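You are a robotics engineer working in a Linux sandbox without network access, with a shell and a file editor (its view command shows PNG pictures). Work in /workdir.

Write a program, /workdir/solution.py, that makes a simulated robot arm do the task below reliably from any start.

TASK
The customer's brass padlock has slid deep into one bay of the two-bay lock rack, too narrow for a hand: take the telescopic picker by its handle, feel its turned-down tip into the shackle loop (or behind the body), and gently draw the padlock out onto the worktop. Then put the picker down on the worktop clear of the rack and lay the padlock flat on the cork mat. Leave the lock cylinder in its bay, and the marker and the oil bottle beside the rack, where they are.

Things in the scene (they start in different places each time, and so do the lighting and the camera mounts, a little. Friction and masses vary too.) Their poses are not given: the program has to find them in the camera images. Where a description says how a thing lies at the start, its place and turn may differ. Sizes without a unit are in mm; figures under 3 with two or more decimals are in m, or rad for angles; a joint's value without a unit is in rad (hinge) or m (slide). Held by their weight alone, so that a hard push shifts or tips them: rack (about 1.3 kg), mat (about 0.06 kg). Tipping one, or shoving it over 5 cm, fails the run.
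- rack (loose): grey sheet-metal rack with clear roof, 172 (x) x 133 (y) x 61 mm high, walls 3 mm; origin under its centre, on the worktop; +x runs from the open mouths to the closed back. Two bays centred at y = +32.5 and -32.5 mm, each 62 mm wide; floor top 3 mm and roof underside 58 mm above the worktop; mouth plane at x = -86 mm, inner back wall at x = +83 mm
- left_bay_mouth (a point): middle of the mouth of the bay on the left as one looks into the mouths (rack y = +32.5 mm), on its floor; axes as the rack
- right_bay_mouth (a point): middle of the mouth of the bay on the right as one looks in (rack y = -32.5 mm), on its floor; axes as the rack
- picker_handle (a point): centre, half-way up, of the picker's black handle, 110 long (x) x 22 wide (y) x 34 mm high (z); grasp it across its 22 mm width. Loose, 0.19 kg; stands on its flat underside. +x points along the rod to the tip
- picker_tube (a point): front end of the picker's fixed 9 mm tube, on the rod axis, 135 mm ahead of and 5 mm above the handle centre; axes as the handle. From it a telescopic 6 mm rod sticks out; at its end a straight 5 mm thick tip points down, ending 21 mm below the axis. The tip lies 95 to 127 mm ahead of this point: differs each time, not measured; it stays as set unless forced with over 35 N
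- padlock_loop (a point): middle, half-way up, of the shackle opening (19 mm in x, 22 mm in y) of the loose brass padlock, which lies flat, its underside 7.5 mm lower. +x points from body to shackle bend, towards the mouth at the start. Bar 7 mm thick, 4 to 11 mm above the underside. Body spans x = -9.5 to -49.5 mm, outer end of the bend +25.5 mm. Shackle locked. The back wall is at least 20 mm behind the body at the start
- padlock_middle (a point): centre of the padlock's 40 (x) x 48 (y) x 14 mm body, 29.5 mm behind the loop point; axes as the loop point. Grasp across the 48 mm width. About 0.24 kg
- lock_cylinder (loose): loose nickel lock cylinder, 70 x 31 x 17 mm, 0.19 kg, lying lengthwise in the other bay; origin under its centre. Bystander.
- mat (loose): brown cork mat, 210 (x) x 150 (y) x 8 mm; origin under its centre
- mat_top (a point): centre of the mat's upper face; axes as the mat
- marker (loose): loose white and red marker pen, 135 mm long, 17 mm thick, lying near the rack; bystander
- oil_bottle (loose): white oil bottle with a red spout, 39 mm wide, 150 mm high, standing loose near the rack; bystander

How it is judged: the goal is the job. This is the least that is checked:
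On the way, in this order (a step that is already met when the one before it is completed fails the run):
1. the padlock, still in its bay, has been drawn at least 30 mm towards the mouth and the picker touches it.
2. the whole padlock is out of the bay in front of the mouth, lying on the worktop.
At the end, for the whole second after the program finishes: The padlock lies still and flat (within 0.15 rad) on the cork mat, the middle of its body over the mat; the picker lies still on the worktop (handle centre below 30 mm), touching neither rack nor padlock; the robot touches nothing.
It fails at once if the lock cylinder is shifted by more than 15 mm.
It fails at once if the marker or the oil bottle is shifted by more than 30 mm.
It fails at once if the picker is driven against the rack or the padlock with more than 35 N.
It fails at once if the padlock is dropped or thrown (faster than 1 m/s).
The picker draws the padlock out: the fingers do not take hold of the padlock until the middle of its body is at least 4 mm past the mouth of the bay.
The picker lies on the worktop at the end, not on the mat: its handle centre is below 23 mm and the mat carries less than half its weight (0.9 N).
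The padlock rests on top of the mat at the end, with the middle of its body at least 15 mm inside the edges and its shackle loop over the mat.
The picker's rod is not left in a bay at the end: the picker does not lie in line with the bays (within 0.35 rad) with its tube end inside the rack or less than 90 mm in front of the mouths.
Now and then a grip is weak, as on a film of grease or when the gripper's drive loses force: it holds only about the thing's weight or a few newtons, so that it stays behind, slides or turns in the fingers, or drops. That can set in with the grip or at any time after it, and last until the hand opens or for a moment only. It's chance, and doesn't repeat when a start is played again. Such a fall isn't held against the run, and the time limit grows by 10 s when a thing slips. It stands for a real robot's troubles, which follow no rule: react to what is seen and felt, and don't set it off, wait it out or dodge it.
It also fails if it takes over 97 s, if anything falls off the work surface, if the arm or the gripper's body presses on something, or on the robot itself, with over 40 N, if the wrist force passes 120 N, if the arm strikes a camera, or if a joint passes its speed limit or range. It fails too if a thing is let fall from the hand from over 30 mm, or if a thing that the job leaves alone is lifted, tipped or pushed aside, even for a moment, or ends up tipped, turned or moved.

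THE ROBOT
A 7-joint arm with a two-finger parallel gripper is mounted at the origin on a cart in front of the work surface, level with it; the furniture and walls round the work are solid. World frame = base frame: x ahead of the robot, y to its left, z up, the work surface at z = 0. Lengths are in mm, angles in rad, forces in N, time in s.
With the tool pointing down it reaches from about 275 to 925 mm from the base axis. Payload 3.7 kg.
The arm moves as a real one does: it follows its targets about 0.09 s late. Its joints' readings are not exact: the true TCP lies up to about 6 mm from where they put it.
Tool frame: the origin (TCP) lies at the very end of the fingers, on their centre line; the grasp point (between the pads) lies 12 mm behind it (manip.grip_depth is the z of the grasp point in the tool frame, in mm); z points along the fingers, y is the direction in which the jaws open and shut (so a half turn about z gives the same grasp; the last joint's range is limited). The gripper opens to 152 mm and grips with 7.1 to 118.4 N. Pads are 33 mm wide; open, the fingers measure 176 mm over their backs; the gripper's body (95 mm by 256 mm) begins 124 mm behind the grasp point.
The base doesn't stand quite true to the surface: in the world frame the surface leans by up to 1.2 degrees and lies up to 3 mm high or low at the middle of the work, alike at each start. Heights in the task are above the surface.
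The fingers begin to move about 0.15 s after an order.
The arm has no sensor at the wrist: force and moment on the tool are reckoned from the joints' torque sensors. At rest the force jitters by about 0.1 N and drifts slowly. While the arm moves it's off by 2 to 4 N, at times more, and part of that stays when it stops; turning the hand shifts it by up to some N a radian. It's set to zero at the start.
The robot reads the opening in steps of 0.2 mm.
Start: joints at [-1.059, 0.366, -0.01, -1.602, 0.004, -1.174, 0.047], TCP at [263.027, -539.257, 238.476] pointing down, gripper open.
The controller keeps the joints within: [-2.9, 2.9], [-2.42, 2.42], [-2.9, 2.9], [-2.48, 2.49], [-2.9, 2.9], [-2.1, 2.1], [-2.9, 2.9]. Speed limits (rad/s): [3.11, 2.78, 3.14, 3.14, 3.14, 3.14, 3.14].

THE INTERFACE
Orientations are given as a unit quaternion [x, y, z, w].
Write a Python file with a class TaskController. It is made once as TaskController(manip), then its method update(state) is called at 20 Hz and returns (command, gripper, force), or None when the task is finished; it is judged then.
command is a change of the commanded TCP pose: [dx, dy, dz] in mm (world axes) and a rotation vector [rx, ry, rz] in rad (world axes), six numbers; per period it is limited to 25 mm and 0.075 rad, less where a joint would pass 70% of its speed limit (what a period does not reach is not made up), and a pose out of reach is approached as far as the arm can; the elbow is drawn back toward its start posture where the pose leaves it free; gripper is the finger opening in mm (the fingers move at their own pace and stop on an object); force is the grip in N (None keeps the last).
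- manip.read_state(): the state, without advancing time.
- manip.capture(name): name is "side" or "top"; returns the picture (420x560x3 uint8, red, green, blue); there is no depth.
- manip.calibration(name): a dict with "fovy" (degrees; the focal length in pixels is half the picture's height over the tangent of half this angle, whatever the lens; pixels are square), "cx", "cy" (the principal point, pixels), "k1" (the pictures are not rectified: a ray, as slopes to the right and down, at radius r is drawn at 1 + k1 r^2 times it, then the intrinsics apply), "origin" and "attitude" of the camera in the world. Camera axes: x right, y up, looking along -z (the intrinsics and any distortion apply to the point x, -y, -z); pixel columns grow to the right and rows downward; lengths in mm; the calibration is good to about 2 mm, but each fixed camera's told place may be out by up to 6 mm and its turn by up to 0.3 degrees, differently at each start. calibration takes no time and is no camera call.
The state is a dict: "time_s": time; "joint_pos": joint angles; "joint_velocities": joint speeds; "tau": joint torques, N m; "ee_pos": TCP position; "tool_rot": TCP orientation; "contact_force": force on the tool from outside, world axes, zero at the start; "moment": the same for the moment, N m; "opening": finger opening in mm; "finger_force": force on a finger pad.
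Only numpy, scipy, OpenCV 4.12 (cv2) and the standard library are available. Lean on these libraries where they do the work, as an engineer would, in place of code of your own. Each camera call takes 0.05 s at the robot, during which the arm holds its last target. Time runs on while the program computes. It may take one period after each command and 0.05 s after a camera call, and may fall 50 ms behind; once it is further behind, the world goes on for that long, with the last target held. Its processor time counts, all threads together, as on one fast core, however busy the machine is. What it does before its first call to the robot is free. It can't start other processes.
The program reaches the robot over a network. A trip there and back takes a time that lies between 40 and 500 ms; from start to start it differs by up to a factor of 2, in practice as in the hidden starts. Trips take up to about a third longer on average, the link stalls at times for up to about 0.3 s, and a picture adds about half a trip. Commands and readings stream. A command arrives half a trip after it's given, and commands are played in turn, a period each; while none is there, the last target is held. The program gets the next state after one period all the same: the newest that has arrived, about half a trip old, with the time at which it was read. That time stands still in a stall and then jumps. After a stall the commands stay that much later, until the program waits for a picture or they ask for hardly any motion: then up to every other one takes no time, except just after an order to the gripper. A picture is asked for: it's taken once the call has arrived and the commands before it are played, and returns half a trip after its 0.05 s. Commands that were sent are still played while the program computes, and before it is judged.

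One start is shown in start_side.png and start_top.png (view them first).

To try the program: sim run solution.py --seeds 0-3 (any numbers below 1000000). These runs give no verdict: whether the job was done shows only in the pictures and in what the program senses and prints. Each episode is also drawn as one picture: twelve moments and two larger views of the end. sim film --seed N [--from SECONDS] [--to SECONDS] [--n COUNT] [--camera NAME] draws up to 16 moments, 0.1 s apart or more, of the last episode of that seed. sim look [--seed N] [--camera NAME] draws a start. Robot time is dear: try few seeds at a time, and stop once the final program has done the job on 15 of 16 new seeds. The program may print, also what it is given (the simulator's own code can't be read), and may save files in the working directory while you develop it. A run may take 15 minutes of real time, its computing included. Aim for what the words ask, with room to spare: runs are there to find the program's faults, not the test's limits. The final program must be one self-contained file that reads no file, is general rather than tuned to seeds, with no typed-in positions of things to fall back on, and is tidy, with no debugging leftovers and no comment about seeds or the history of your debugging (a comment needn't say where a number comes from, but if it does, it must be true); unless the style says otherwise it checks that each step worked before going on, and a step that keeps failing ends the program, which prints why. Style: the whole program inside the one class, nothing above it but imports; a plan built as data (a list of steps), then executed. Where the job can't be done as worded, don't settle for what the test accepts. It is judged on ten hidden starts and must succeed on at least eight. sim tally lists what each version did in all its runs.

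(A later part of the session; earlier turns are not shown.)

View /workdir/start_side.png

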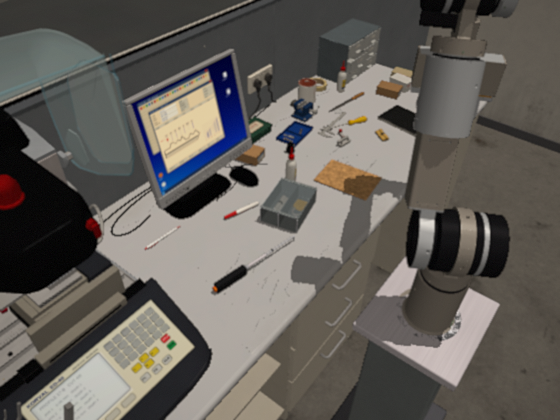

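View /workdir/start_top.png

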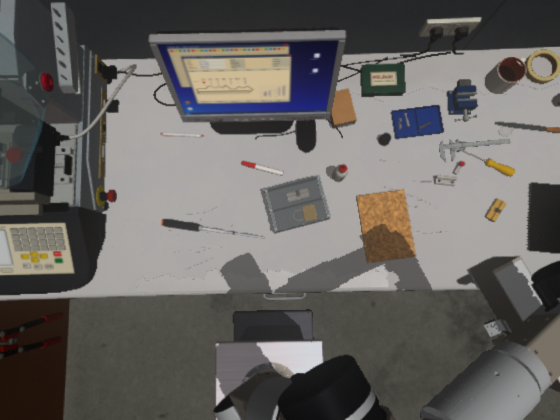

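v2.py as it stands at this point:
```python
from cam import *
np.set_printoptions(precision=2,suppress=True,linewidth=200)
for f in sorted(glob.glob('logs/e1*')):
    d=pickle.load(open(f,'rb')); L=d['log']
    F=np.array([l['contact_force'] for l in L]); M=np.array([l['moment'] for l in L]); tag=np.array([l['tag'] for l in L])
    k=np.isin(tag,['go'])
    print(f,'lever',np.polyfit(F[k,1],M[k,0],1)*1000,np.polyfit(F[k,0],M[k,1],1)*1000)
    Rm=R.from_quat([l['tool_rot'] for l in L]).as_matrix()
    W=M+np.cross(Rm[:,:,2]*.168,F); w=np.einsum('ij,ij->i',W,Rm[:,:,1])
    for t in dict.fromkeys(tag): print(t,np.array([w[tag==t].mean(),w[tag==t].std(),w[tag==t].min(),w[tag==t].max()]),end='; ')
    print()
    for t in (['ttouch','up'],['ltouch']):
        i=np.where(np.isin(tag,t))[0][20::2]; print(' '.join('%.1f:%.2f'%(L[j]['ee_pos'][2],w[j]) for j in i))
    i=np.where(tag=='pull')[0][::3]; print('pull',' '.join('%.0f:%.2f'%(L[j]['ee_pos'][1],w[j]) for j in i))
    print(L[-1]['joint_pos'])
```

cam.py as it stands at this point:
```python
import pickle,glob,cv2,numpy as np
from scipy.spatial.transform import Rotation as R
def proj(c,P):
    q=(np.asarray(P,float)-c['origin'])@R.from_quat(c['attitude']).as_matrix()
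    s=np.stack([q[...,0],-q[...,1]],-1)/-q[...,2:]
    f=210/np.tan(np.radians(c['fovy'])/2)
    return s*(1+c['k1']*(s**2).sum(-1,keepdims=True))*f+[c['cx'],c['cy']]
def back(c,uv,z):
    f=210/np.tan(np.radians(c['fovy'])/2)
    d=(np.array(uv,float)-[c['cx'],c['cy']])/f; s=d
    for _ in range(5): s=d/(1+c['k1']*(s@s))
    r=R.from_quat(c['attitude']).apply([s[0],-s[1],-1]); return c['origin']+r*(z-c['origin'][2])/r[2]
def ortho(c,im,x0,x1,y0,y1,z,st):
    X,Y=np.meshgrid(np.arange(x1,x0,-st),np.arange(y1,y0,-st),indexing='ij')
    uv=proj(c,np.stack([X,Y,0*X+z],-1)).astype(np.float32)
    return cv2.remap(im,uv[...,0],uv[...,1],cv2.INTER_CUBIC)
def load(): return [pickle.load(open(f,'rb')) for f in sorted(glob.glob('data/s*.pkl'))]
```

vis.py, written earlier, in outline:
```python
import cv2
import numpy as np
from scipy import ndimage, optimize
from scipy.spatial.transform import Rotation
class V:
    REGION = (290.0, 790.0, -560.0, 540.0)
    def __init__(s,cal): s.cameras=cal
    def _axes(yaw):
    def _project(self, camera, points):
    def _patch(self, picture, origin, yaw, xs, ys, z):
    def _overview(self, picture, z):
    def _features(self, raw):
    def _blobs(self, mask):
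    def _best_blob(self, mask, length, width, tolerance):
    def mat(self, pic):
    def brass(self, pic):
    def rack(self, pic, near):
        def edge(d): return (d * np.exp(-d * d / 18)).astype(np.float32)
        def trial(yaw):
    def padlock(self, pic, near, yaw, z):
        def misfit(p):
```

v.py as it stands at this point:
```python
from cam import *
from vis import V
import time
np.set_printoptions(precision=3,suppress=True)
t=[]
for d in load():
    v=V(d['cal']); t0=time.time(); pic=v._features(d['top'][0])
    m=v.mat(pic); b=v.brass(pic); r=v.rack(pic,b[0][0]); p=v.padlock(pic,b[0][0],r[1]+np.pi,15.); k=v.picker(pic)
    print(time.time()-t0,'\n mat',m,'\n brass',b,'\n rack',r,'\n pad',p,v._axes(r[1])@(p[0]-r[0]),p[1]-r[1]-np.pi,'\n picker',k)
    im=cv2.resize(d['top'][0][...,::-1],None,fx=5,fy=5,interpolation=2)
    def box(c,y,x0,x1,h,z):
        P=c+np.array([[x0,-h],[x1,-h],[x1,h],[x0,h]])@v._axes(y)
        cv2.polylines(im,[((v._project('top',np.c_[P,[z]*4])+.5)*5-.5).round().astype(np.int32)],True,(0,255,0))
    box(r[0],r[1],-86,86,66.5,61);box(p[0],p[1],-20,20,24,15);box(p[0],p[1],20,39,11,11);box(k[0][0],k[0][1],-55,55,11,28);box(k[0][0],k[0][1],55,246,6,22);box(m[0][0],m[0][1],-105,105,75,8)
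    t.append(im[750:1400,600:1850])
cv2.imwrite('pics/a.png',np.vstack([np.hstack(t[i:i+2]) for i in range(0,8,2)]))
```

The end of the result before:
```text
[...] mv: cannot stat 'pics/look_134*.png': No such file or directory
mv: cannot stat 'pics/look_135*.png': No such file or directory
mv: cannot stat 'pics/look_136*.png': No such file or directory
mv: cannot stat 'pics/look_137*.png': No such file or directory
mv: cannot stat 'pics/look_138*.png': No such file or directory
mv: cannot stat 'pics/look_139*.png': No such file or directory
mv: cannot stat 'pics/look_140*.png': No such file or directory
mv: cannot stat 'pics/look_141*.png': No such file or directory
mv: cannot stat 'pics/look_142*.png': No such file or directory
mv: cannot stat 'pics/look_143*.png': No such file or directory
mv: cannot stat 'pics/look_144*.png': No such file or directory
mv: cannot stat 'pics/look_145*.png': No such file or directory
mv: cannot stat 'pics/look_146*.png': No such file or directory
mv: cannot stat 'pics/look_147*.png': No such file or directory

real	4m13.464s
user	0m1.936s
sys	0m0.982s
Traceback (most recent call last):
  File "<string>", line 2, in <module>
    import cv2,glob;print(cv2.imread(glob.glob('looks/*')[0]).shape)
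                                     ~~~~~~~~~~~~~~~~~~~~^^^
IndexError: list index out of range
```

```bash
cd /workdir; ls pics | head -70; sim look --seed 100 --camera top; sed -i 's/\*\.168/*0/' v2.py; python3 v2.py
```

```text
a.png
b.png
c.png
film_11_0.png
film_11_1.png
film_11_2.png
look_1.png
look_10.png
look_11.png
look_12.png
look_13.png
look_14.png
look_15.png
look_16.png
look_17.png
look_18.png
look_19.png
look_2.png
look_20.png
look_21.png
look_22.png
look_23.png
look_24.png
look_25.png
look_26.png
look_27.png
look_28.png
look_29.png
look_3.png
look_30.png
look_31.png
look_32.png
look_33.png
look_34.png
look_35.png
look_36.png
look_37.png
look_38.png
look_39.png
look_4.png
look_40.png
look_41.png
look_42.png
look_43.png
look_44.png
look_45.png
look_46.png
look_47.png
look_48.png
look_49.png
look_5.png
look_6.png
look_7.png
look_8.png
look_9.png
sides.png
tops.png
picture: /workdir/pics/look_50.png
logs/e1_37602.pkl lever [ 2.75 57.84] [37.64 15.37]
go [-0.06  0.06 -0.21  0.08]; ftouch [-0.16  0.2  -0.79 -0.02]; grasp [-0.05  0.03 -0.11  0.04]; lift [-0.02  0.02 -0.05  0.01]; turn [ 0.04  0.04 -0.05  0.16]; pitch [-0.02  0.11 -0.25  0.2 ]; ttouch [-0.48  0.47 -1.51 -0.03]; up [-0.14  0.09 -0.42 -0.07]; in [-0.1   0.05 -0.19  0.12]; in2 [-0.11  0.09 -0.25  0.1 ]; ltouch [-0.41  0.47 -1.3  -0.02]; pull [-0.37  0.45 -1.65  0.01]; 
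25.2:-0.14 24.6:-0.12 24.0:-0.11 23.4:-0.12 22.8:-0.11 22.2:-0.12 21.6:-0.11 21.0:-0.11 20.4:-0.09 19.8:-0.22 19.3:-0.38 18.7:-0.58 18.2:-0.76 17.6:-0.88 17.5:-0.95 17.5:-0.96 17.5:-1.00 17.5:-1.05 17.4:-1.13 17.4:-1.26 17.7:-1.43 18.1:-1.50 18.6:-1.17 19.0:-0.96 19.3:-0.76 19.7:-0.42 20.1:-0.19 20.4:-0.07 22.1:-0.13 29.5:-0.14 38.2:-0.08 41.5:-0.08 41.5:-0.11
40.9:-0.09 40.8:-0.07 39.8:-0.11 38.1:-0.11 36.9:-0.13 36.1:-0.11 35.5:-0.09 35.2:-0.10 35.2:-0.10 33.7:-0.11 33.7:-0.09 33.7:-0.09 32.9:-0.04 32.2:-0.13 31.6:-0.08 30.7:-0.11 30.1:-0.12 29.7:-0.13 29.1:-0.14 28.5:-0.15 27.9:-0.13 27.3:-0.13 26.7:-0.13 26.1:-0.13 25.5:-0.16 25.1:-0.26 24.4:-0.45 23.8:-0.65 23.2:-0.83 22.7:-0.99 22.1:-1.18 21.5:-1.25 21.3:-1.30 21.3:-1.27 21.4:-1.27 21.4:-1.25 21.4:-1.25 21.4:-1.20 21.4:-1.17 21.4:-1.18 21.5:-1.15
pull 119:-1.11 119:-1.10 119:-1.08 119:-1.08 119:-1.63 119:-1.65 120:-1.52 125:-0.46 129:-0.13 133:-0.10 137:-0.31 143:-0.21 149:-0.18 155:-0.22 161:-0.28 167:-0.22 174:-0.18 182:-0.22 190:-0.23 197:-0.20 203:-0.15 203:-0.15 213:-0.12 218:-0.16 225:-0.21 233:-0.19 239:-0.17 245:-0.14 251:-0.44 256:-0.11 261:-0.10 265:-0.04 268:0.01 270:-0.02 272:-0.01 273:-0.05 273:-0.05
[ 0.54  0.56 -0.04 -1.88  0.1  -0.68 -1.06]
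logs/e1_38970.pkl lever [ 54.01 -15.97] [-53.43  15.4 ]
go [ 0.    0.06 -0.19  0.15]; ftouch [-0.1   0.35 -1.04  0.15]; grasp [-0.02  0.05 -0.27  0.04]; lift [-0.07  0.08 -0.16  0.08]; turn [-0.11  0.05 -0.21  0.  ]; pitch [-0.02  0.08 -0.23  0.09]; ttouch [ 0.59  0.7  -0.    1.86]; up [ 0.06  0.11 -0.02  0.45]; in [ 0.04  0.05 -0.08  0.14]; in2 [ 0.04  0.07 -0.11  0.17]; ltouch [ 0.35  0.49 -0.03  1.72]; pull [ 0.13  0.17 -0.03  1.72]; 
23.5:0.12 23.2:0.09 22.8:0.13 22.5:0.12 22.3:0.10 22.0:0.11 20.9:0.09 19.4:0.12 18.3:0.07 17.4:0.08 16.8:0.09 16.1:0.07 15.5:0.09 15.0:0.12 14.3:0.29 13.7:0.46 13.2:0.67 12.6:0.92 12.1:1.56 11.9:1.45 11.8:1.60 11.7:1.66 11.6:1.74 11.5:1.81 11.4:1.86 11.4:1.82 11.3:1.73 11.3:1.61 11.4:1.54 12.6:1.15 13.8:0.45 15.2:0.00 16.1:-0.00 18.7:0.07 25.1:0.07 32.7:-0.02 35.6:0.05 35.8:0.06
34.3:0.04 33.3:0.09 32.7:0.07 31.9:0.06 31.0:0.03 30.4:-0.01 29.7:-0.03 29.2:0.01 28.5:-0.02 27.9:0.00 27.3:0.02 26.7:0.05 26.1:0.08 25.5:0.09 25.0:0.07 24.4:0.07 23.7:0.07 23.2:0.11 22.6:0.10 22.0:0.05 21.4:0.06 20.8:0.02 20.2:0.04 19.6:0.13 19.0:0.28 18.4:0.52 17.8:0.72 17.4:0.85 17.0:1.02 17.0:1.04 17.0:1.07 17.0:1.09 17.0:1.13 17.0:1.15 17.0:1.15 17.0:1.14 17.0:1.15 17.0:1.19 17.0:1.67
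pull 94:1.72 94:0.05 94:0.04 95:0.03 95:0.02 95:0.02 96:0.04 100:0.05 103:0.15 107:0.15 111:0.27 116:0.26 121:0.24 127:0.19 133:0.15 139:0.18 146:0.23 153:0.17 160:0.20 166:0.13 174:0.19 182:0.16 188:0.22 195:0.15 201:0.17 207:0.11 213:0.07 219:0.02 224:0.13 229:0.17 233:0.05 237:0.03 240:0.04 242:0.00 243:0.02 243:0.01 243:0.01 243:0.02
[ 0.6   0.47 -0.07 -2.08  0.15 -0.58  1.66]
logs/e1_38993.pkl lever [163.21   1.85] [-167.67   27.04]
go [-0.53  0.37 -1.18  0.03]; ftouch [-1.27  0.74 -3.35 -0.75]; grasp [-1.01  0.08 -1.18 -0.88]; lift [-0.93  0.06 -1.06 -0.84]; turn [-0.55  0.43 -1.2   0.14]; pitch [ 0.16  0.1  -0.03  0.36]; ttouch [ 0.48  0.47 -0.02  1.35]; up [0.15 0.11 0.01 0.4 ]; in [ 0.13  0.12 -0.12  0.33]; in2 [ 0.11  0.08 -0.06  0.24]; ltouch [0.43 0.5  0.02 1.35]; pull [0.62 0.42 0.17 1.89]; 
23.1:0.15 22.6:0.17 21.9:0.12 21.5:0.04 20.8:0.06 20.3:0.13 19.6:0.10 19.0:0.06 18.4:-0.00 17.8:0.06 17.2:0.10 16.6:0.18 16.0:0.20 15.4:0.14 14.8:0.11 14.2:0.19 13.7:0.32 13.1:0.43 12.6:0.59 12.1:0.71 11.5:0.83 11.1:1.03 10.6:1.18 10.2:1.31 9.8:1.28 9.7:1.31 10.2:1.28 10.4:1.22 10.5:1.29 10.5:1.31 10.5:1.31 11.7:0.81 11.9:0.71 12.6:0.51 13.4:0.27 14.0:0.05 14.7:0.03 15.3:0.28 18.7:0.15 25.5:0.02 31.1:0.15
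33.5:0.05 33.4:0.10 33.0:0.14 32.9:0.18 32.8:0.20 32.8:0.19 32.0:0.24 30.1:0.11 28.5:0.17 27.4:0.11 26.7:0.06 26.0:0.09 25.4:0.10 24.8:0.09 24.7:0.09 23.6:0.10 23.0:0.12 22.4:0.17 21.8:0.14 21.2:0.10 20.6:0.12 20.0:0.16 19.4:0.24 18.8:0.19 18.2:0.19 17.7:0.31 17.1:0.44 16.6:0.61 16.1:0.79 15.5:1.01 15.0:1.16 15.0:1.16 14.5:1.33 14.5:1.34 14.5:1.33 14.5:1.35 14.5:1.32 14.5:1.34 14.5:1.35 14.5:1.33 14.5:1.34
pull 216:1.34 216:1.33 216:1.34 216:1.34 216:1.33 216:1.35 216:1.22 217:1.89 223:0.85 231:0.17 237:0.46 242:0.43 247:0.26 254:0.40 260:0.43 267:0.53 274:0.35 281:0.53 289:0.39 296:0.39 303:0.23 310:0.52 318:0.37 325:0.35 332:0.37 338:0.40 345:0.44 350:0.71 355:0.72 360:0.39 365:0.44 368:0.37 371:0.21 373:0.43 374:0.35 375:0.39 375:0.34 375:0.36
[ 0.53  0.75  0.05 -1.49  0.01 -0.86  2.26]
```

```bash
cd /workdir; for i in $(seq 2 49); do mv pics/look_$i.png looks/$((98+i)).png; done; cat > v.py <<'E'
from cam import *
from vis import V
np.set_printoptions(precision=2,suppress=True,linewidth=200)
D=load(); cal=dict(D[0]['cal']['top']); cal['origin']=np.mean([d['cal']['top']['origin'] for d in D],0); cal['attitude']=R.from_quat([d['cal']['top']['attitude'] for d in D]).mean().as_quat()
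t=[];w=lambda a:(a+np.pi)%(2*np.pi)-np.pi
for f in sorted(glob.glob('looks/*')):
    raw=cv2.imread(f)[...,::-1]; v=V({'top':cal}); pic=v._features(raw)
    m=v.mat(pic); b=v.brass(pic); k=v.picker(pic)
    if not(m and b and k): print(f,'FAIL',len(m),len(b),len(k)); continue
    r=v.rack(pic,b[0][0]); p=v.padlock(pic,b[0][0],r[1]+np.pi,15.)
    print(f[6:9],len(m),len(b),len(k),'rack',r[0].round(),'%.2f %d'%(w(r[1]+np.pi/2),r[2]),'pad',v._axes(r[1])@(p[0]-r[0]),'%.2f'%w(p[1]-r[1]-np.pi),p[2],'pick',k[0][0].round(),'%.2f %d %d'%(w(k[0][1]),k[0][2],k[0][3]),np.array(k[0][4]),'mat',m[0][0].round())
    im=cv2.resize(raw[...,::-1],None,fx=1.2,fy=1.2,interpolation=2)
    def box(c,y,x0,x1,h,z):
        P=c+np.array([[x0,-h],[x1,-h],[x1,h],[x0,h]])@v._axes(y)
        cv2.polylines(im,[((v._project('top',np.c_[P,[z]*4])+.5)*1.2-.5).round().astype(np.int32)],True,(0,255,0))
    box(r[0],r[1],-86,86,66.5,61);box(k[0][0],k[0][1],-55,246,11,28)
    t.append(im[160:360,110:510])
t+=[t[0]*0]*(50-len(t))
cv2.imwrite('pics/a.png',np.vstack([np.hstack(t[i:i+5]) for i in range(0,50,5)]))
E
python3 v.py
```

View /workdir/pics/a.png

```text
looks/100.png FAIL 1 1 0
101 1 1 1 rack [596. -73.] 0.12 801 pad [ 37.72 -34.05] -0.03 [-0.04  0.31  0.04] pick [533. 257.] 2.49 107 24 [ 0.52 -0.  ] mat [ 550. -369.]
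102 1 1 1 rack [ 534. -145.] 0.04 601 pad [ 39.85 -32.38] 0.01 [-0.03  0.22  0.01] pick [435. 234.] -0.28 105 23 [-0.02  0.37] mat [ 588. -387.]
103 1 1 1 rack [548. -78.] 0.28 722 pad [35.89 27.88] 0.02 [-0.02  0.3   0.03] pick [531. 139.] 0.86 108 21 [ 0.72 -0.01] mat [ 573. -342.]
104 1 1 1 rack [578. -11.] -0.08 889 pad [25.97 34.02] 0.00 [-0.02  0.29  0.02] pick [469. 215.] 2.03 109 24 [ 0.72 -0.02] mat [ 607. -253.]
105 1 1 2 rack [ 559. -168.] 0.13 1073 pad [ 29.83 -32.24] 0.01 [-0.03  0.3   0.03] pick [467. 328.] -0.93 110 26 [-0.01  0.41] mat [ 590. -375.]
106 1 1 1 rack [542. -75.] 0.06 529 pad [34.19 28.44] -0.03 [-0.04  0.31  0.04] pick [364. 455.] -1.03 115 26 [-0.03  0.46] mat [ 453. -338.]
107 1 1 1 rack [ 491. -157.] 0.23 813 pad [ 20.21 -29.61] 0.09 [-0.04  0.37  0.04] pick [392. 407.] -0.36 109 28 [-0.04  0.46] mat [ 456. -385.]
108 1 1 1 rack [ 480. -218.] -0.00 995 pad [ 26.3  -31.75] 0.08 [-0.06  0.32  0.05] pick [414. 244.] 0.48 111 26 [ 0.68 -0.02] mat [ 533. -414.]
109 1 1 1 rack [589. -65.] -0.00 1024 pad [29.17 29.17] 0.01 [-0.05  0.32  0.05] pick [408. 328.] -1.93 109 22 [-0.05  0.4 ] mat [ 504. -289.]
110 1 1 1 rack [578.  -0.] 0.07 561 pad [21.84 33.95] 0.04 [-0.05  0.33  0.03] pick [419. 325.] -1.00 112 26 [-0.03  0.46] mat [ 515. -264.]
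111 1 1 1 rack [ 482. -111.] 0.21 534 pad [32.03 30.09] 0.07 [-0.04  0.35  0.04] pick [344. 212.] -0.94 109 23 [-0.04  0.47] mat [ 517. -318.]
112 1 1 1 rack [453. -28.] -0.12 646 pad [17.94 29.94] -0.04 [-0.05  0.34  0.03] pick [364. 186.] 0.68 109 24 [ 0.63 -0.02] mat [ 578. -258.]
113 1 1 1 rack [541. -67.] 0.13 640 pad [ 15.66 -31.68] -0.06 [-0.02  0.32  0.03] pick [515. 323.] -2.21 105 20 [-0.01  0.31] mat [ 566. -392.]
114 1 1 1 rack [ 567. -109.] 0.19 930 pad [29.95 33.94] 0.00 [-0.04  0.34  0.03] pick [464. 242.] -0.25 108 26 [-0.01  0.45] mat [ 564. -374.]
looks/115.png FAIL 1 1 0
116 1 1 1 rack [ 474. -133.] 0.28 792 pad [ 21.88 -31.97] 0.02 [-0.04  0.3   0.03] pick [493. 289.] 0.17 106 21 [ 0.43 -0.01] mat [ 546. -348.]
117 1 1 1 rack [ 542. -113.] -0.00 538 pad [ 15.76 -33.12] -0.00 [-0.04  0.33  0.04] pick [380. 326.] 0.08 107 28 [ 0.55 -0.02] mat [ 483. -377.]
118 1 1 1 rack [ 544. -117.] -0.05 779 pad [ 26.22 -29.36] 0.07 [-0.04  0.32  0.03] pick [483. 299.] -0.71 109 25 [-0.02  0.47] mat [ 525. -406.]
119 1 1 1 rack [604. -93.] -0.04 872 pad [33.57 30.04] -0.07 [-0.03  0.3   0.04] pick [485. 369.] -1.18 112 25 [-0.02  0.34] mat [ 553. -350.]
120 1 1 1 rack [555. -44.] 0.17 821 pad [27.73 33.85] -0.02 [-0.05  0.33  0.05] pick [421. 325.] -1.53 108 21 [-0.02  0.4 ] mat [ 520. -286.]
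121 1 1 1 rack [609.  -4.] 0.14 683 pad [ 22.23 -34.25] -0.01 [-0.04  0.26  0.03] pick [487. 264.] 2.27 103 22 [ 0.43 -0.01] mat [ 572. -304.]
122 1 1 1 rack [ 571. -145.] -0.02 770 pad [33.75 29.69] -0.05 [-0.06  0.27  0.04] pick [415. 355.] -1.23 111 24 [-0.02  0.4 ] mat [ 457. -353.]
123 1 1 1 rack [486. -32.] -0.06 687 pad [ 34.37 -31.54] -0.05 [-0.03  0.27  0.04] pick [409. 349.] 0.39 115 29 [ 0.44 -0.03] mat [ 584. -244.]
124 1 1 1 rack [551. -77.] 0.23 880 pad [32.01 33.97] 0.01 [-0.06  0.28  0.02] pick [466. 326.] -1.89 106 20 [-0.    0.36] mat [ 502. -311.]
125 1 1 1 rack [624. -63.] -0.08 816 pad [ 24.92 -32.43] 0.07 [-0.05  0.26  0.02] pick [421. 310.] -1.25 105 22 [-0.02  0.32] mat [ 494. -403.]
126 1 1 1 rack [484. -21.] 0.35 734 pad [17.92 31.8 ] 0.08 [-0.05  0.3   0.03] pick [472. 213.] -1.00 110 24 [-0.02  0.44] mat [ 535. -382.]
127 1 1 1 rack [505. -59.] 0.30 487 pad [24.  34.1] 0.06 [-0.02  0.32  0.03] pick [428. 395.] -0.32 108 27 [-0.04  0.47] mat [ 553. -407.]
128 1 1 1 rack [ 618. -110.] 0.08 975 pad [15.91 30.14] 0.05 [-0.05  0.27  0.03] pick [502. 170.] 1.96 109 24 [ 0.74 -0.03] mat [ 554. -353.]
129 1 1 1 rack [ 544. -202.] 0.26 889 pad [ 36.16 -33.77] -0.02 [-0.05  0.32  0.04] pick [466. 356.] -1.76 112 23 [-0.04  0.41] mat [ 511. -411.]
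130 1 1 2 rack [609. -51.] 0.07 736 pad [31.9  33.75] 0.01 [-0.01  0.26  0.02] pick [539. 301.] 2.34 109 25 [ 0.61 -0.03] mat [ 615. -333.]
131 1 1 1 rack [560. -80.] -0.09 659 pad [17.6  36.02] 0.03 [-0.07  0.34  0.05] pick [487. 341.] -1.27 110 25 [-0.03  0.4 ] mat [ 559. -276.]
132 1 1 1 rack [ 509. -169.] 0.27 466 pad [33.8  31.81] 0.07 [-0.07  0.32  0.03] pick [441. 189.] 0.51 109 23 [ 0.63 -0.04] mat [ 567. -375.]
133 1 1 1 rack [ 593. -155.] 0.16 709 pad [ 28.19 -32.  ] 0.07 [-0.04  0.31  0.03] pick [370. 281.] 0.43 108 25 [ 0.36 -0.01] mat [ 548. -416.]
134 1 1 1 rack [501. -52.] 0.24 558 pad [21.96 31.93] 0.03 [-0.06  0.3   0.03] pick [350. 421.] -0.88 109 25 [-0.02  0.43] mat [ 434. -353.]
135 1 1 1 rack [538. -83.] 0.31 665 pad [21.92 32.2 ] 0.01 [-0.07  0.29  0.05] pick [468. 141.] 0.16 104 21 [ 0.38 -0.03] mat [ 420. -319.]
136 1 1 1 rack [513. -81.] -0.00 721 pad [ 20.71 -30.24] -0.04 [-0.01  0.22  0.01] pick [491. 307.] -2.10 105 22 [0.   0.36] mat [ 563. -294.]
137 1 4 1 rack [555. -58.] 0.18 904 pad [25.85 30.28] -0.03 [-0.05  0.32  0.03] pick [487. 167.] 1.45 110 22 [ 0.65 -0.02] mat [ 606. -274.]
138 1 1 1 rack [487. -44.] 0.31 752 pad [ 16.31 -33.86] -0.06 [-0.04  0.23  0.03] pick [344. 282.] -0.88 108 22 [-0.04  0.38] mat [ 524. -269.]
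139 1 1 1 rack [ 540. -182.] -0.14 726 pad [ 35.88 -33.89] -0.04 [-0.03  0.3   0.02] pick [516.  93.] 2.30 105 21 [ 0.48 -0.01] mat [ 421. -448.]
140 1 1 1 rack [ 582. -167.] -0.04 732 pad [28.09 30.28] -0.05 [-0.06  0.36  0.05] pick [450. 291.] 0.06 110 26 [ 0.5  -0.04] mat [ 481. -400.]
141 1 1 1 rack [451.  23.] -0.06 768 pad [ 27.79 -31.95] -0.04 [-0.06  0.32  0.05] pick [388. 359.] -1.14 113 26 [-0.02  0.45] mat [ 555. -307.]
142 1 1 1 rack [ 521. -147.] 0.32 793 pad [34.1 32.1] -0.06 [-0.04  0.28  0.02] pick [395. 424.] -1.25 110 23 [-0.03  0.33] mat [ 530. -365.]
143 1 1 1 rack [604. -60.] 0.19 652 pad [ 26.21 -34.29] -0.07 [-0.05  0.26  0.04] pick [526. 186.] 0.57 104 21 [ 0.52 -0.01] mat [ 589. -381.]
144 1 1 1 rack [516. -81.] -0.09 807 pad [ 27.23 -30.84] 0.06 [-0.05  0.26  0.03] pick [438. 311.] -1.23 107 22 [-0.03  0.32] mat [ 585. -340.]
145 1 1 1 rack [515. -95.] -0.06 807 pad [ 20.01 -29.48] 0.04 [-0.06  0.37  0.04] pick [434. 341.] -1.42 108 22 [-0.03  0.43] mat [ 557. -401.]
146 1 1 1 rack [605. -70.] 0.05 666 pad [ 16.47 -32.16] 0.03 [-0.04  0.24  0.02] pick [511. 330.] -1.49 106 23 [-0.02  0.37] mat [ 581. -357.]
147 1 1 1 rack [596. -80.] 0.14 845 pad [31.77 32.21] 0.03 [-0.06  0.28  0.04] pick [417.  12.] 1.57 110 20 [ 0.51 -0.03] mat [ 489. -321.]
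```

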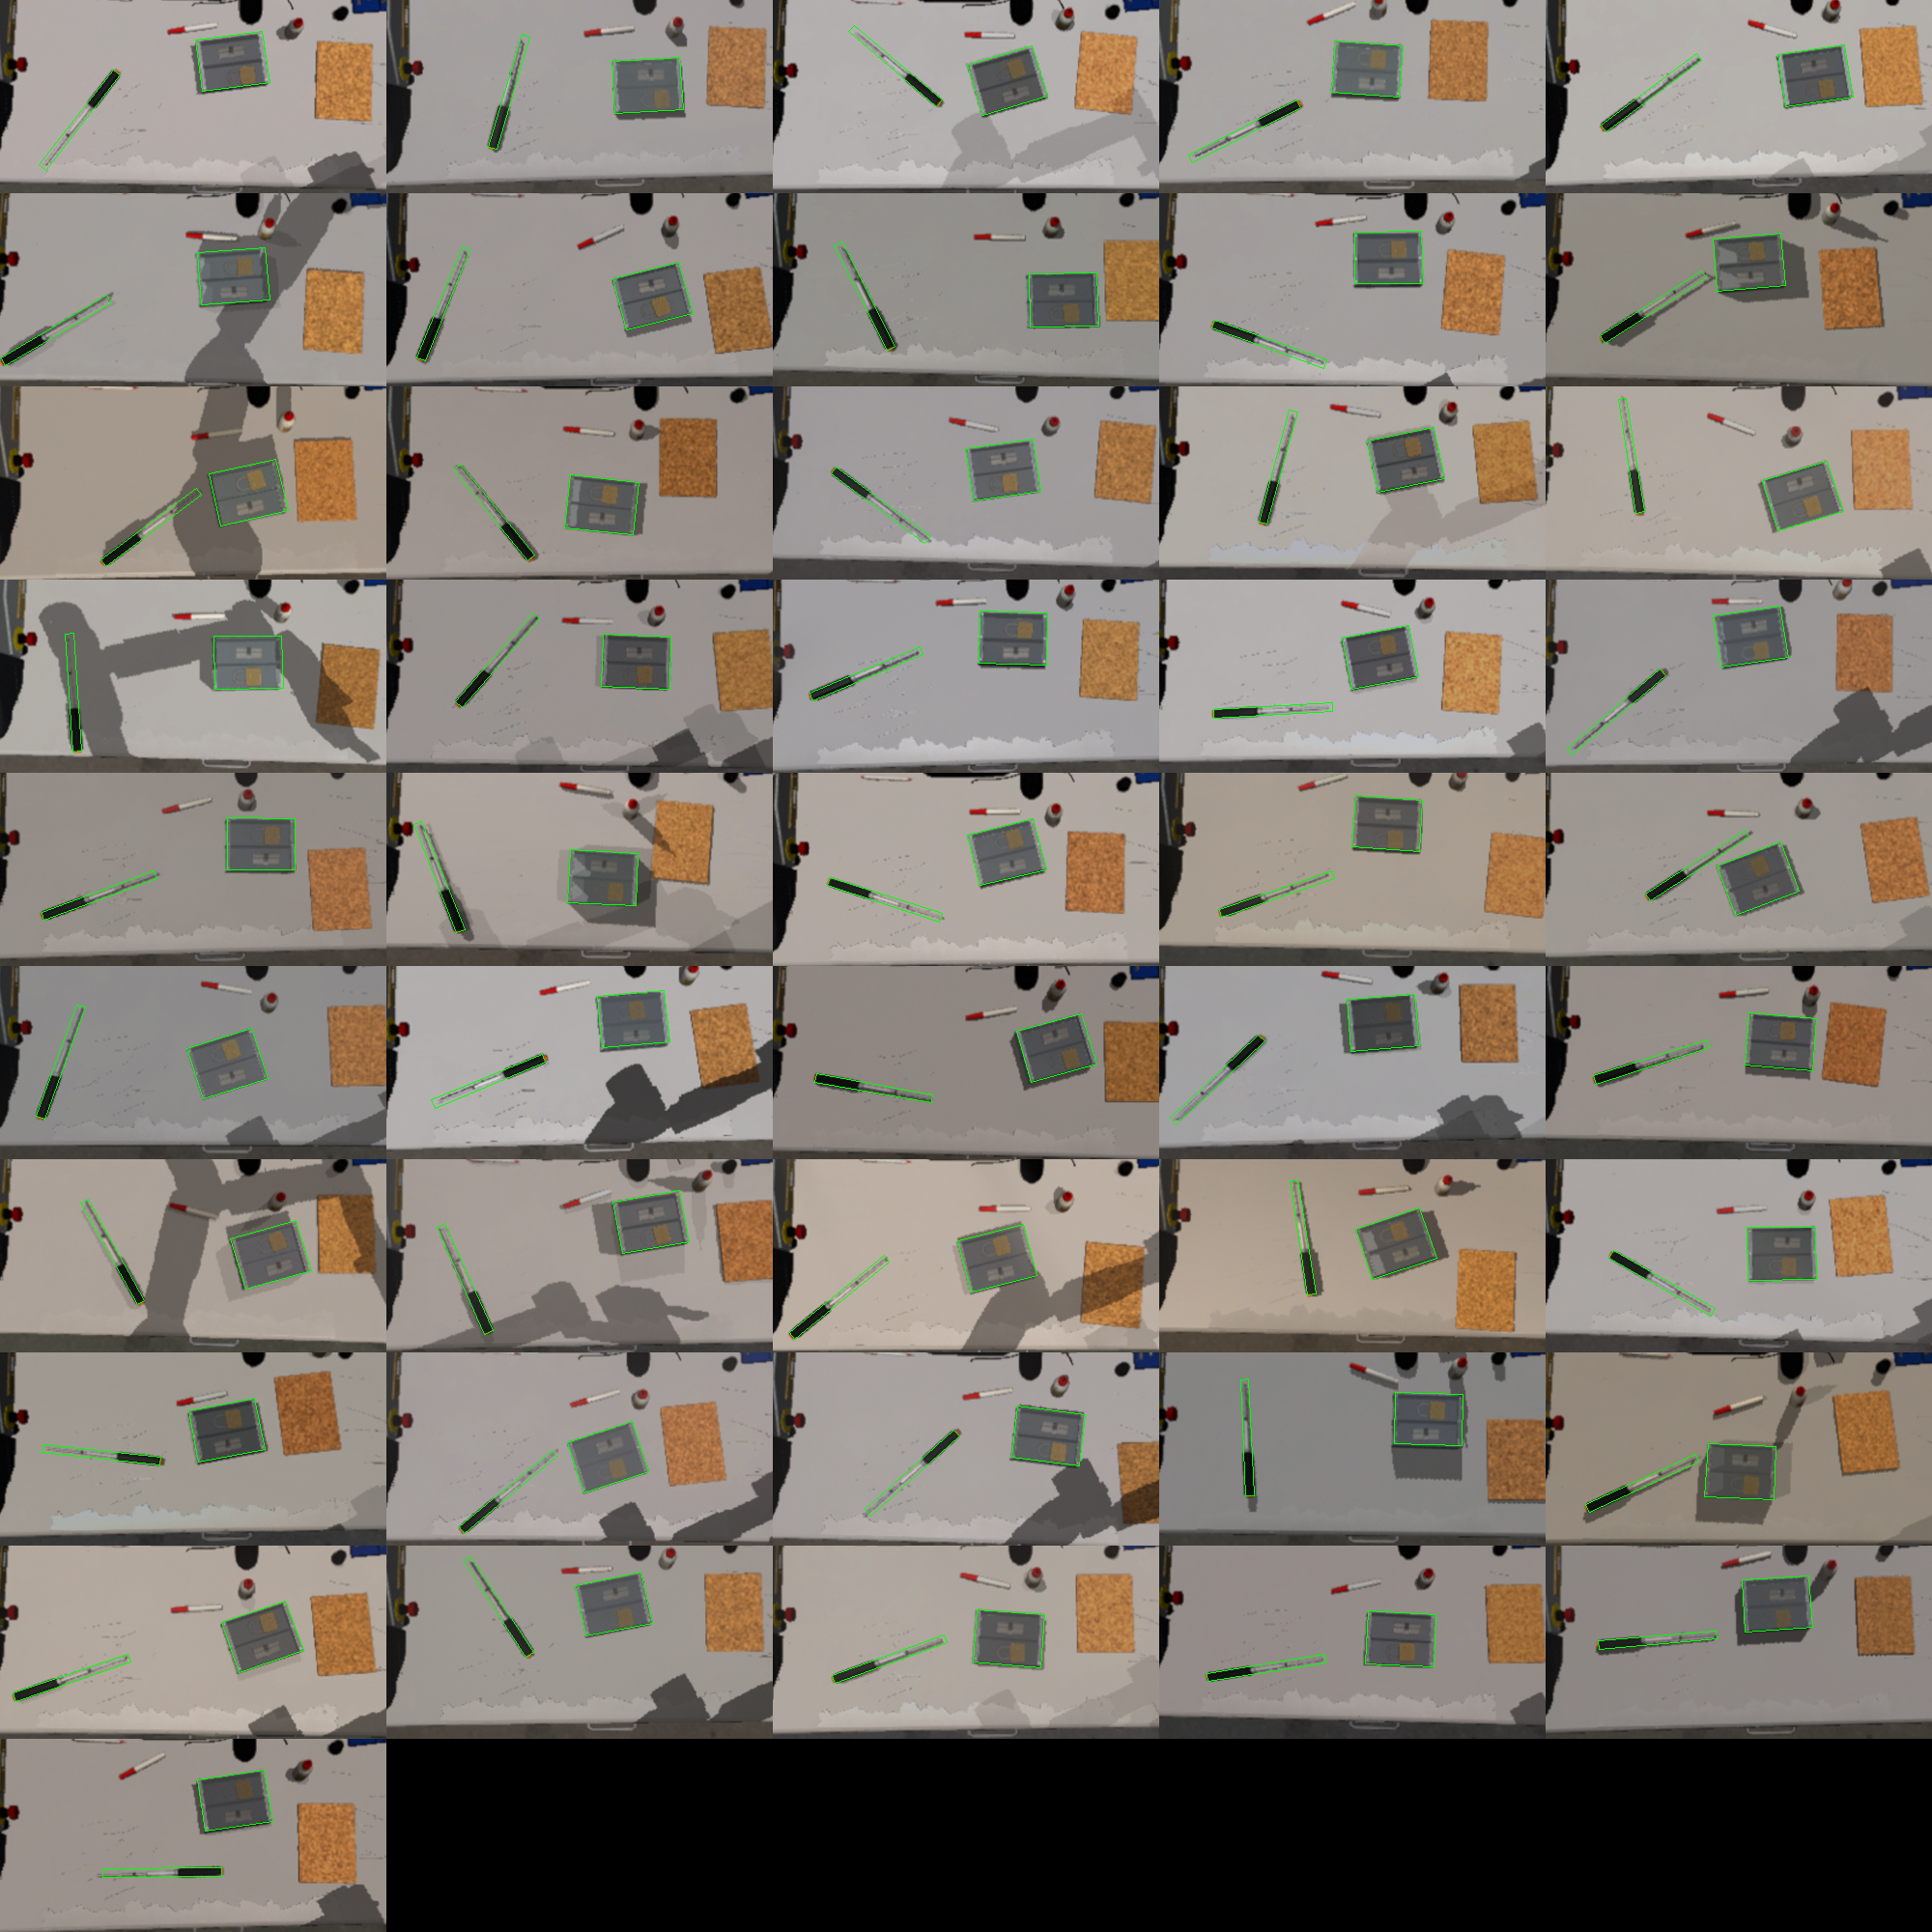

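```bash
cd /workdir; python3 -c "
import cv2,numpy as np
t=[cv2.resize(cv2.imread('looks/%d.png'%i)[130:330,70:450],None,fx=2.5,fy=2.5,interpolation=2) for i in (100,115,137,126)]
cv2.imwrite('pics/a.png',np.vstack([np.hstack(t[:2]),np.hstack(t[2:])]))"
```

View /workdir/pics/a.png

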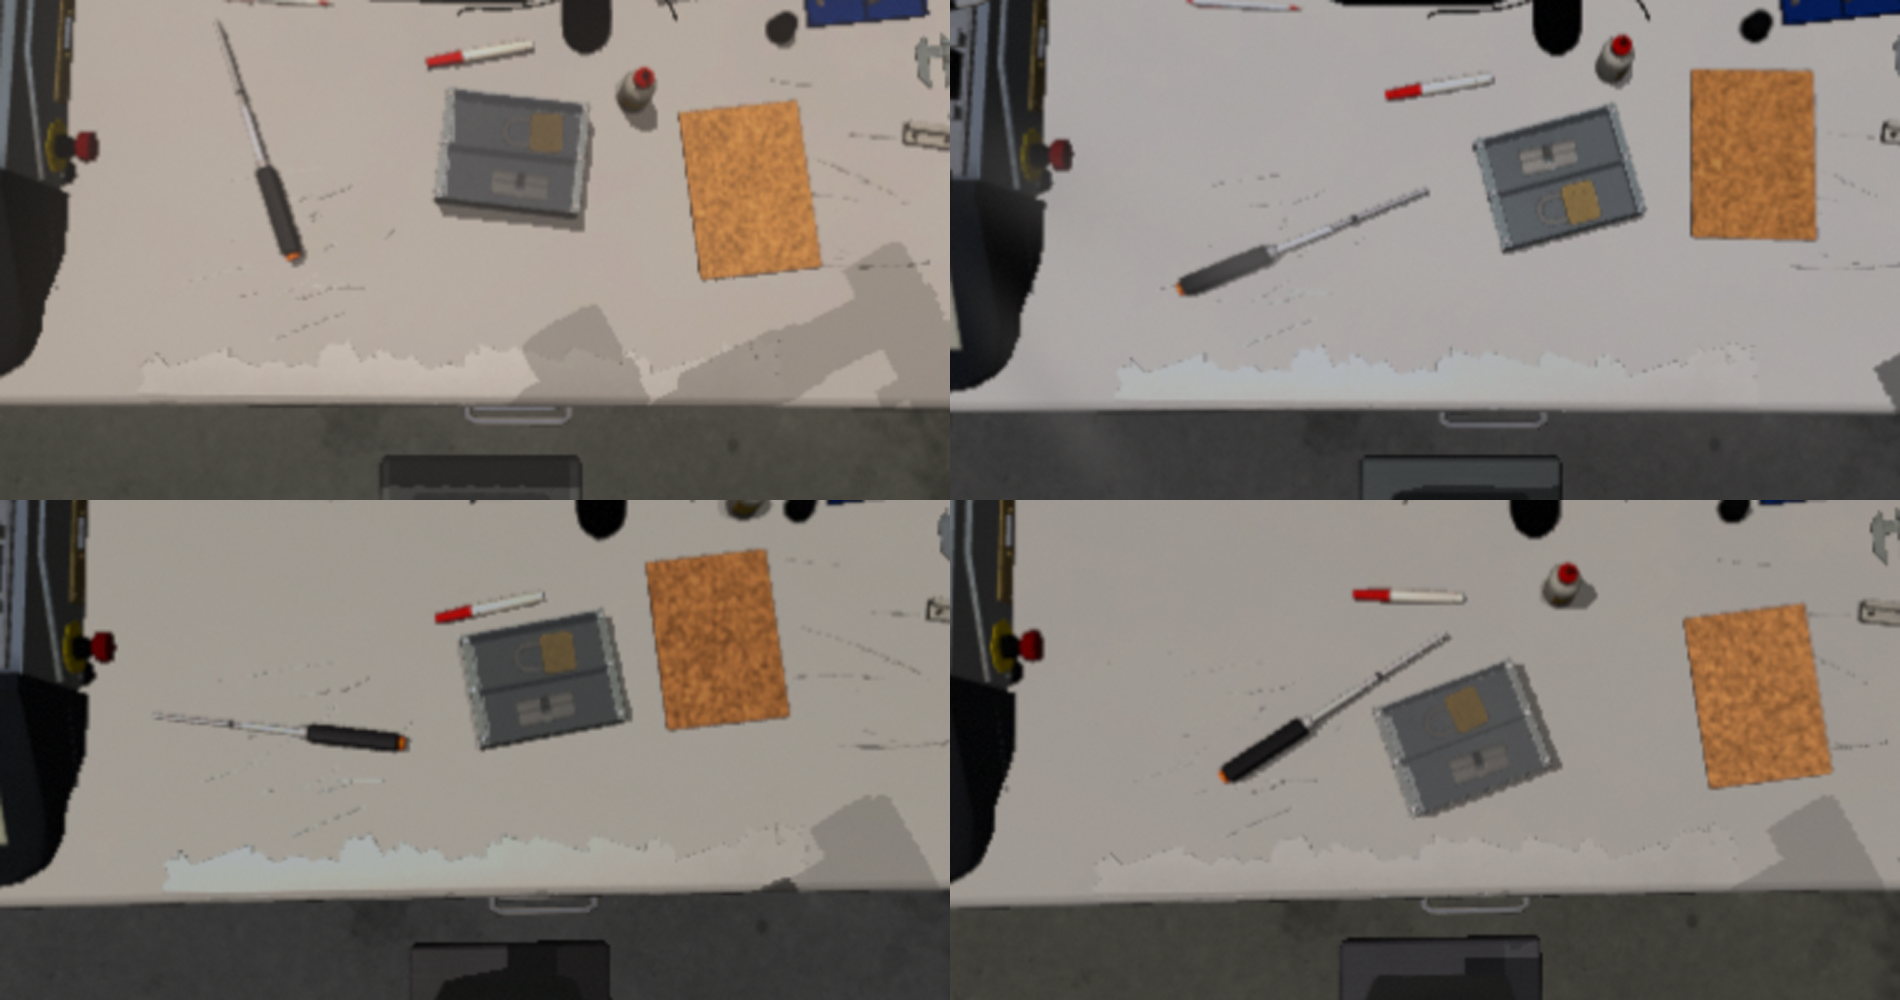

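```bash
cd /workdir; cat > v3.py <<'E'
from cam import *
from scipy.optimize import least_squares
d=load()[0];ct,cs=d['cal']['top'],d['cal']['side']
def tri(a,b):
    r=least_squares(lambda p:np.r_[proj(ct,p)-a,proj(cs,p)-b],[500,0,0]);return r.x.round(),r.fun.round(1)
print(tri((67.6,216.3),(146.4,305.3)),tri((74.3,268.8),(192.8,351.1)),tri((81.3,201.6),(146.4,282.6)))
print('red2',tri((53,70),(84,233)),'glass',tri((25,172),(115,172)))
for f in sorted(glob.glob('logs/e1*')):
    d=pickle.load(open(f,'rb'));P={p[0]:p for p in d['pics']}
    a=P['up'][2].astype(float)
    row=[cv2.resize(np.clip(128+5*(P[k][2].astype(float)-a),0,255)[170:260,240:350,::-1],None,fx=5,fy=5,interpolation=2) for k in('in','in2','ltouch')]
    try: rows.append(np.hstack(row))
    except NameError: rows=[np.hstack(row)]
cv2.imwrite('pics/a.png',np.vstack(rows).clip(0,255).astype(np.uint8))
E
python3 v3.py
```

View /workdir/pics/a.png

```text
(array([505., 533., 170.]), array([ 0.9,  1.3, -1.4, -0.3])) (array([369., 534., 108.]), array([ 0.9,  1.3, -1.3, -0.2])) (array([542., 494., 187.]), array([ 0.7,  1.1, -1.2, -0.3]))
red2 (array([818., 518., 245.]), array([ 15.7,  21.2, -25.7, -10. ])) glass (array([562., 479., 491.]), array([-0.5, -0.7,  0.9,  0.3]))
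```

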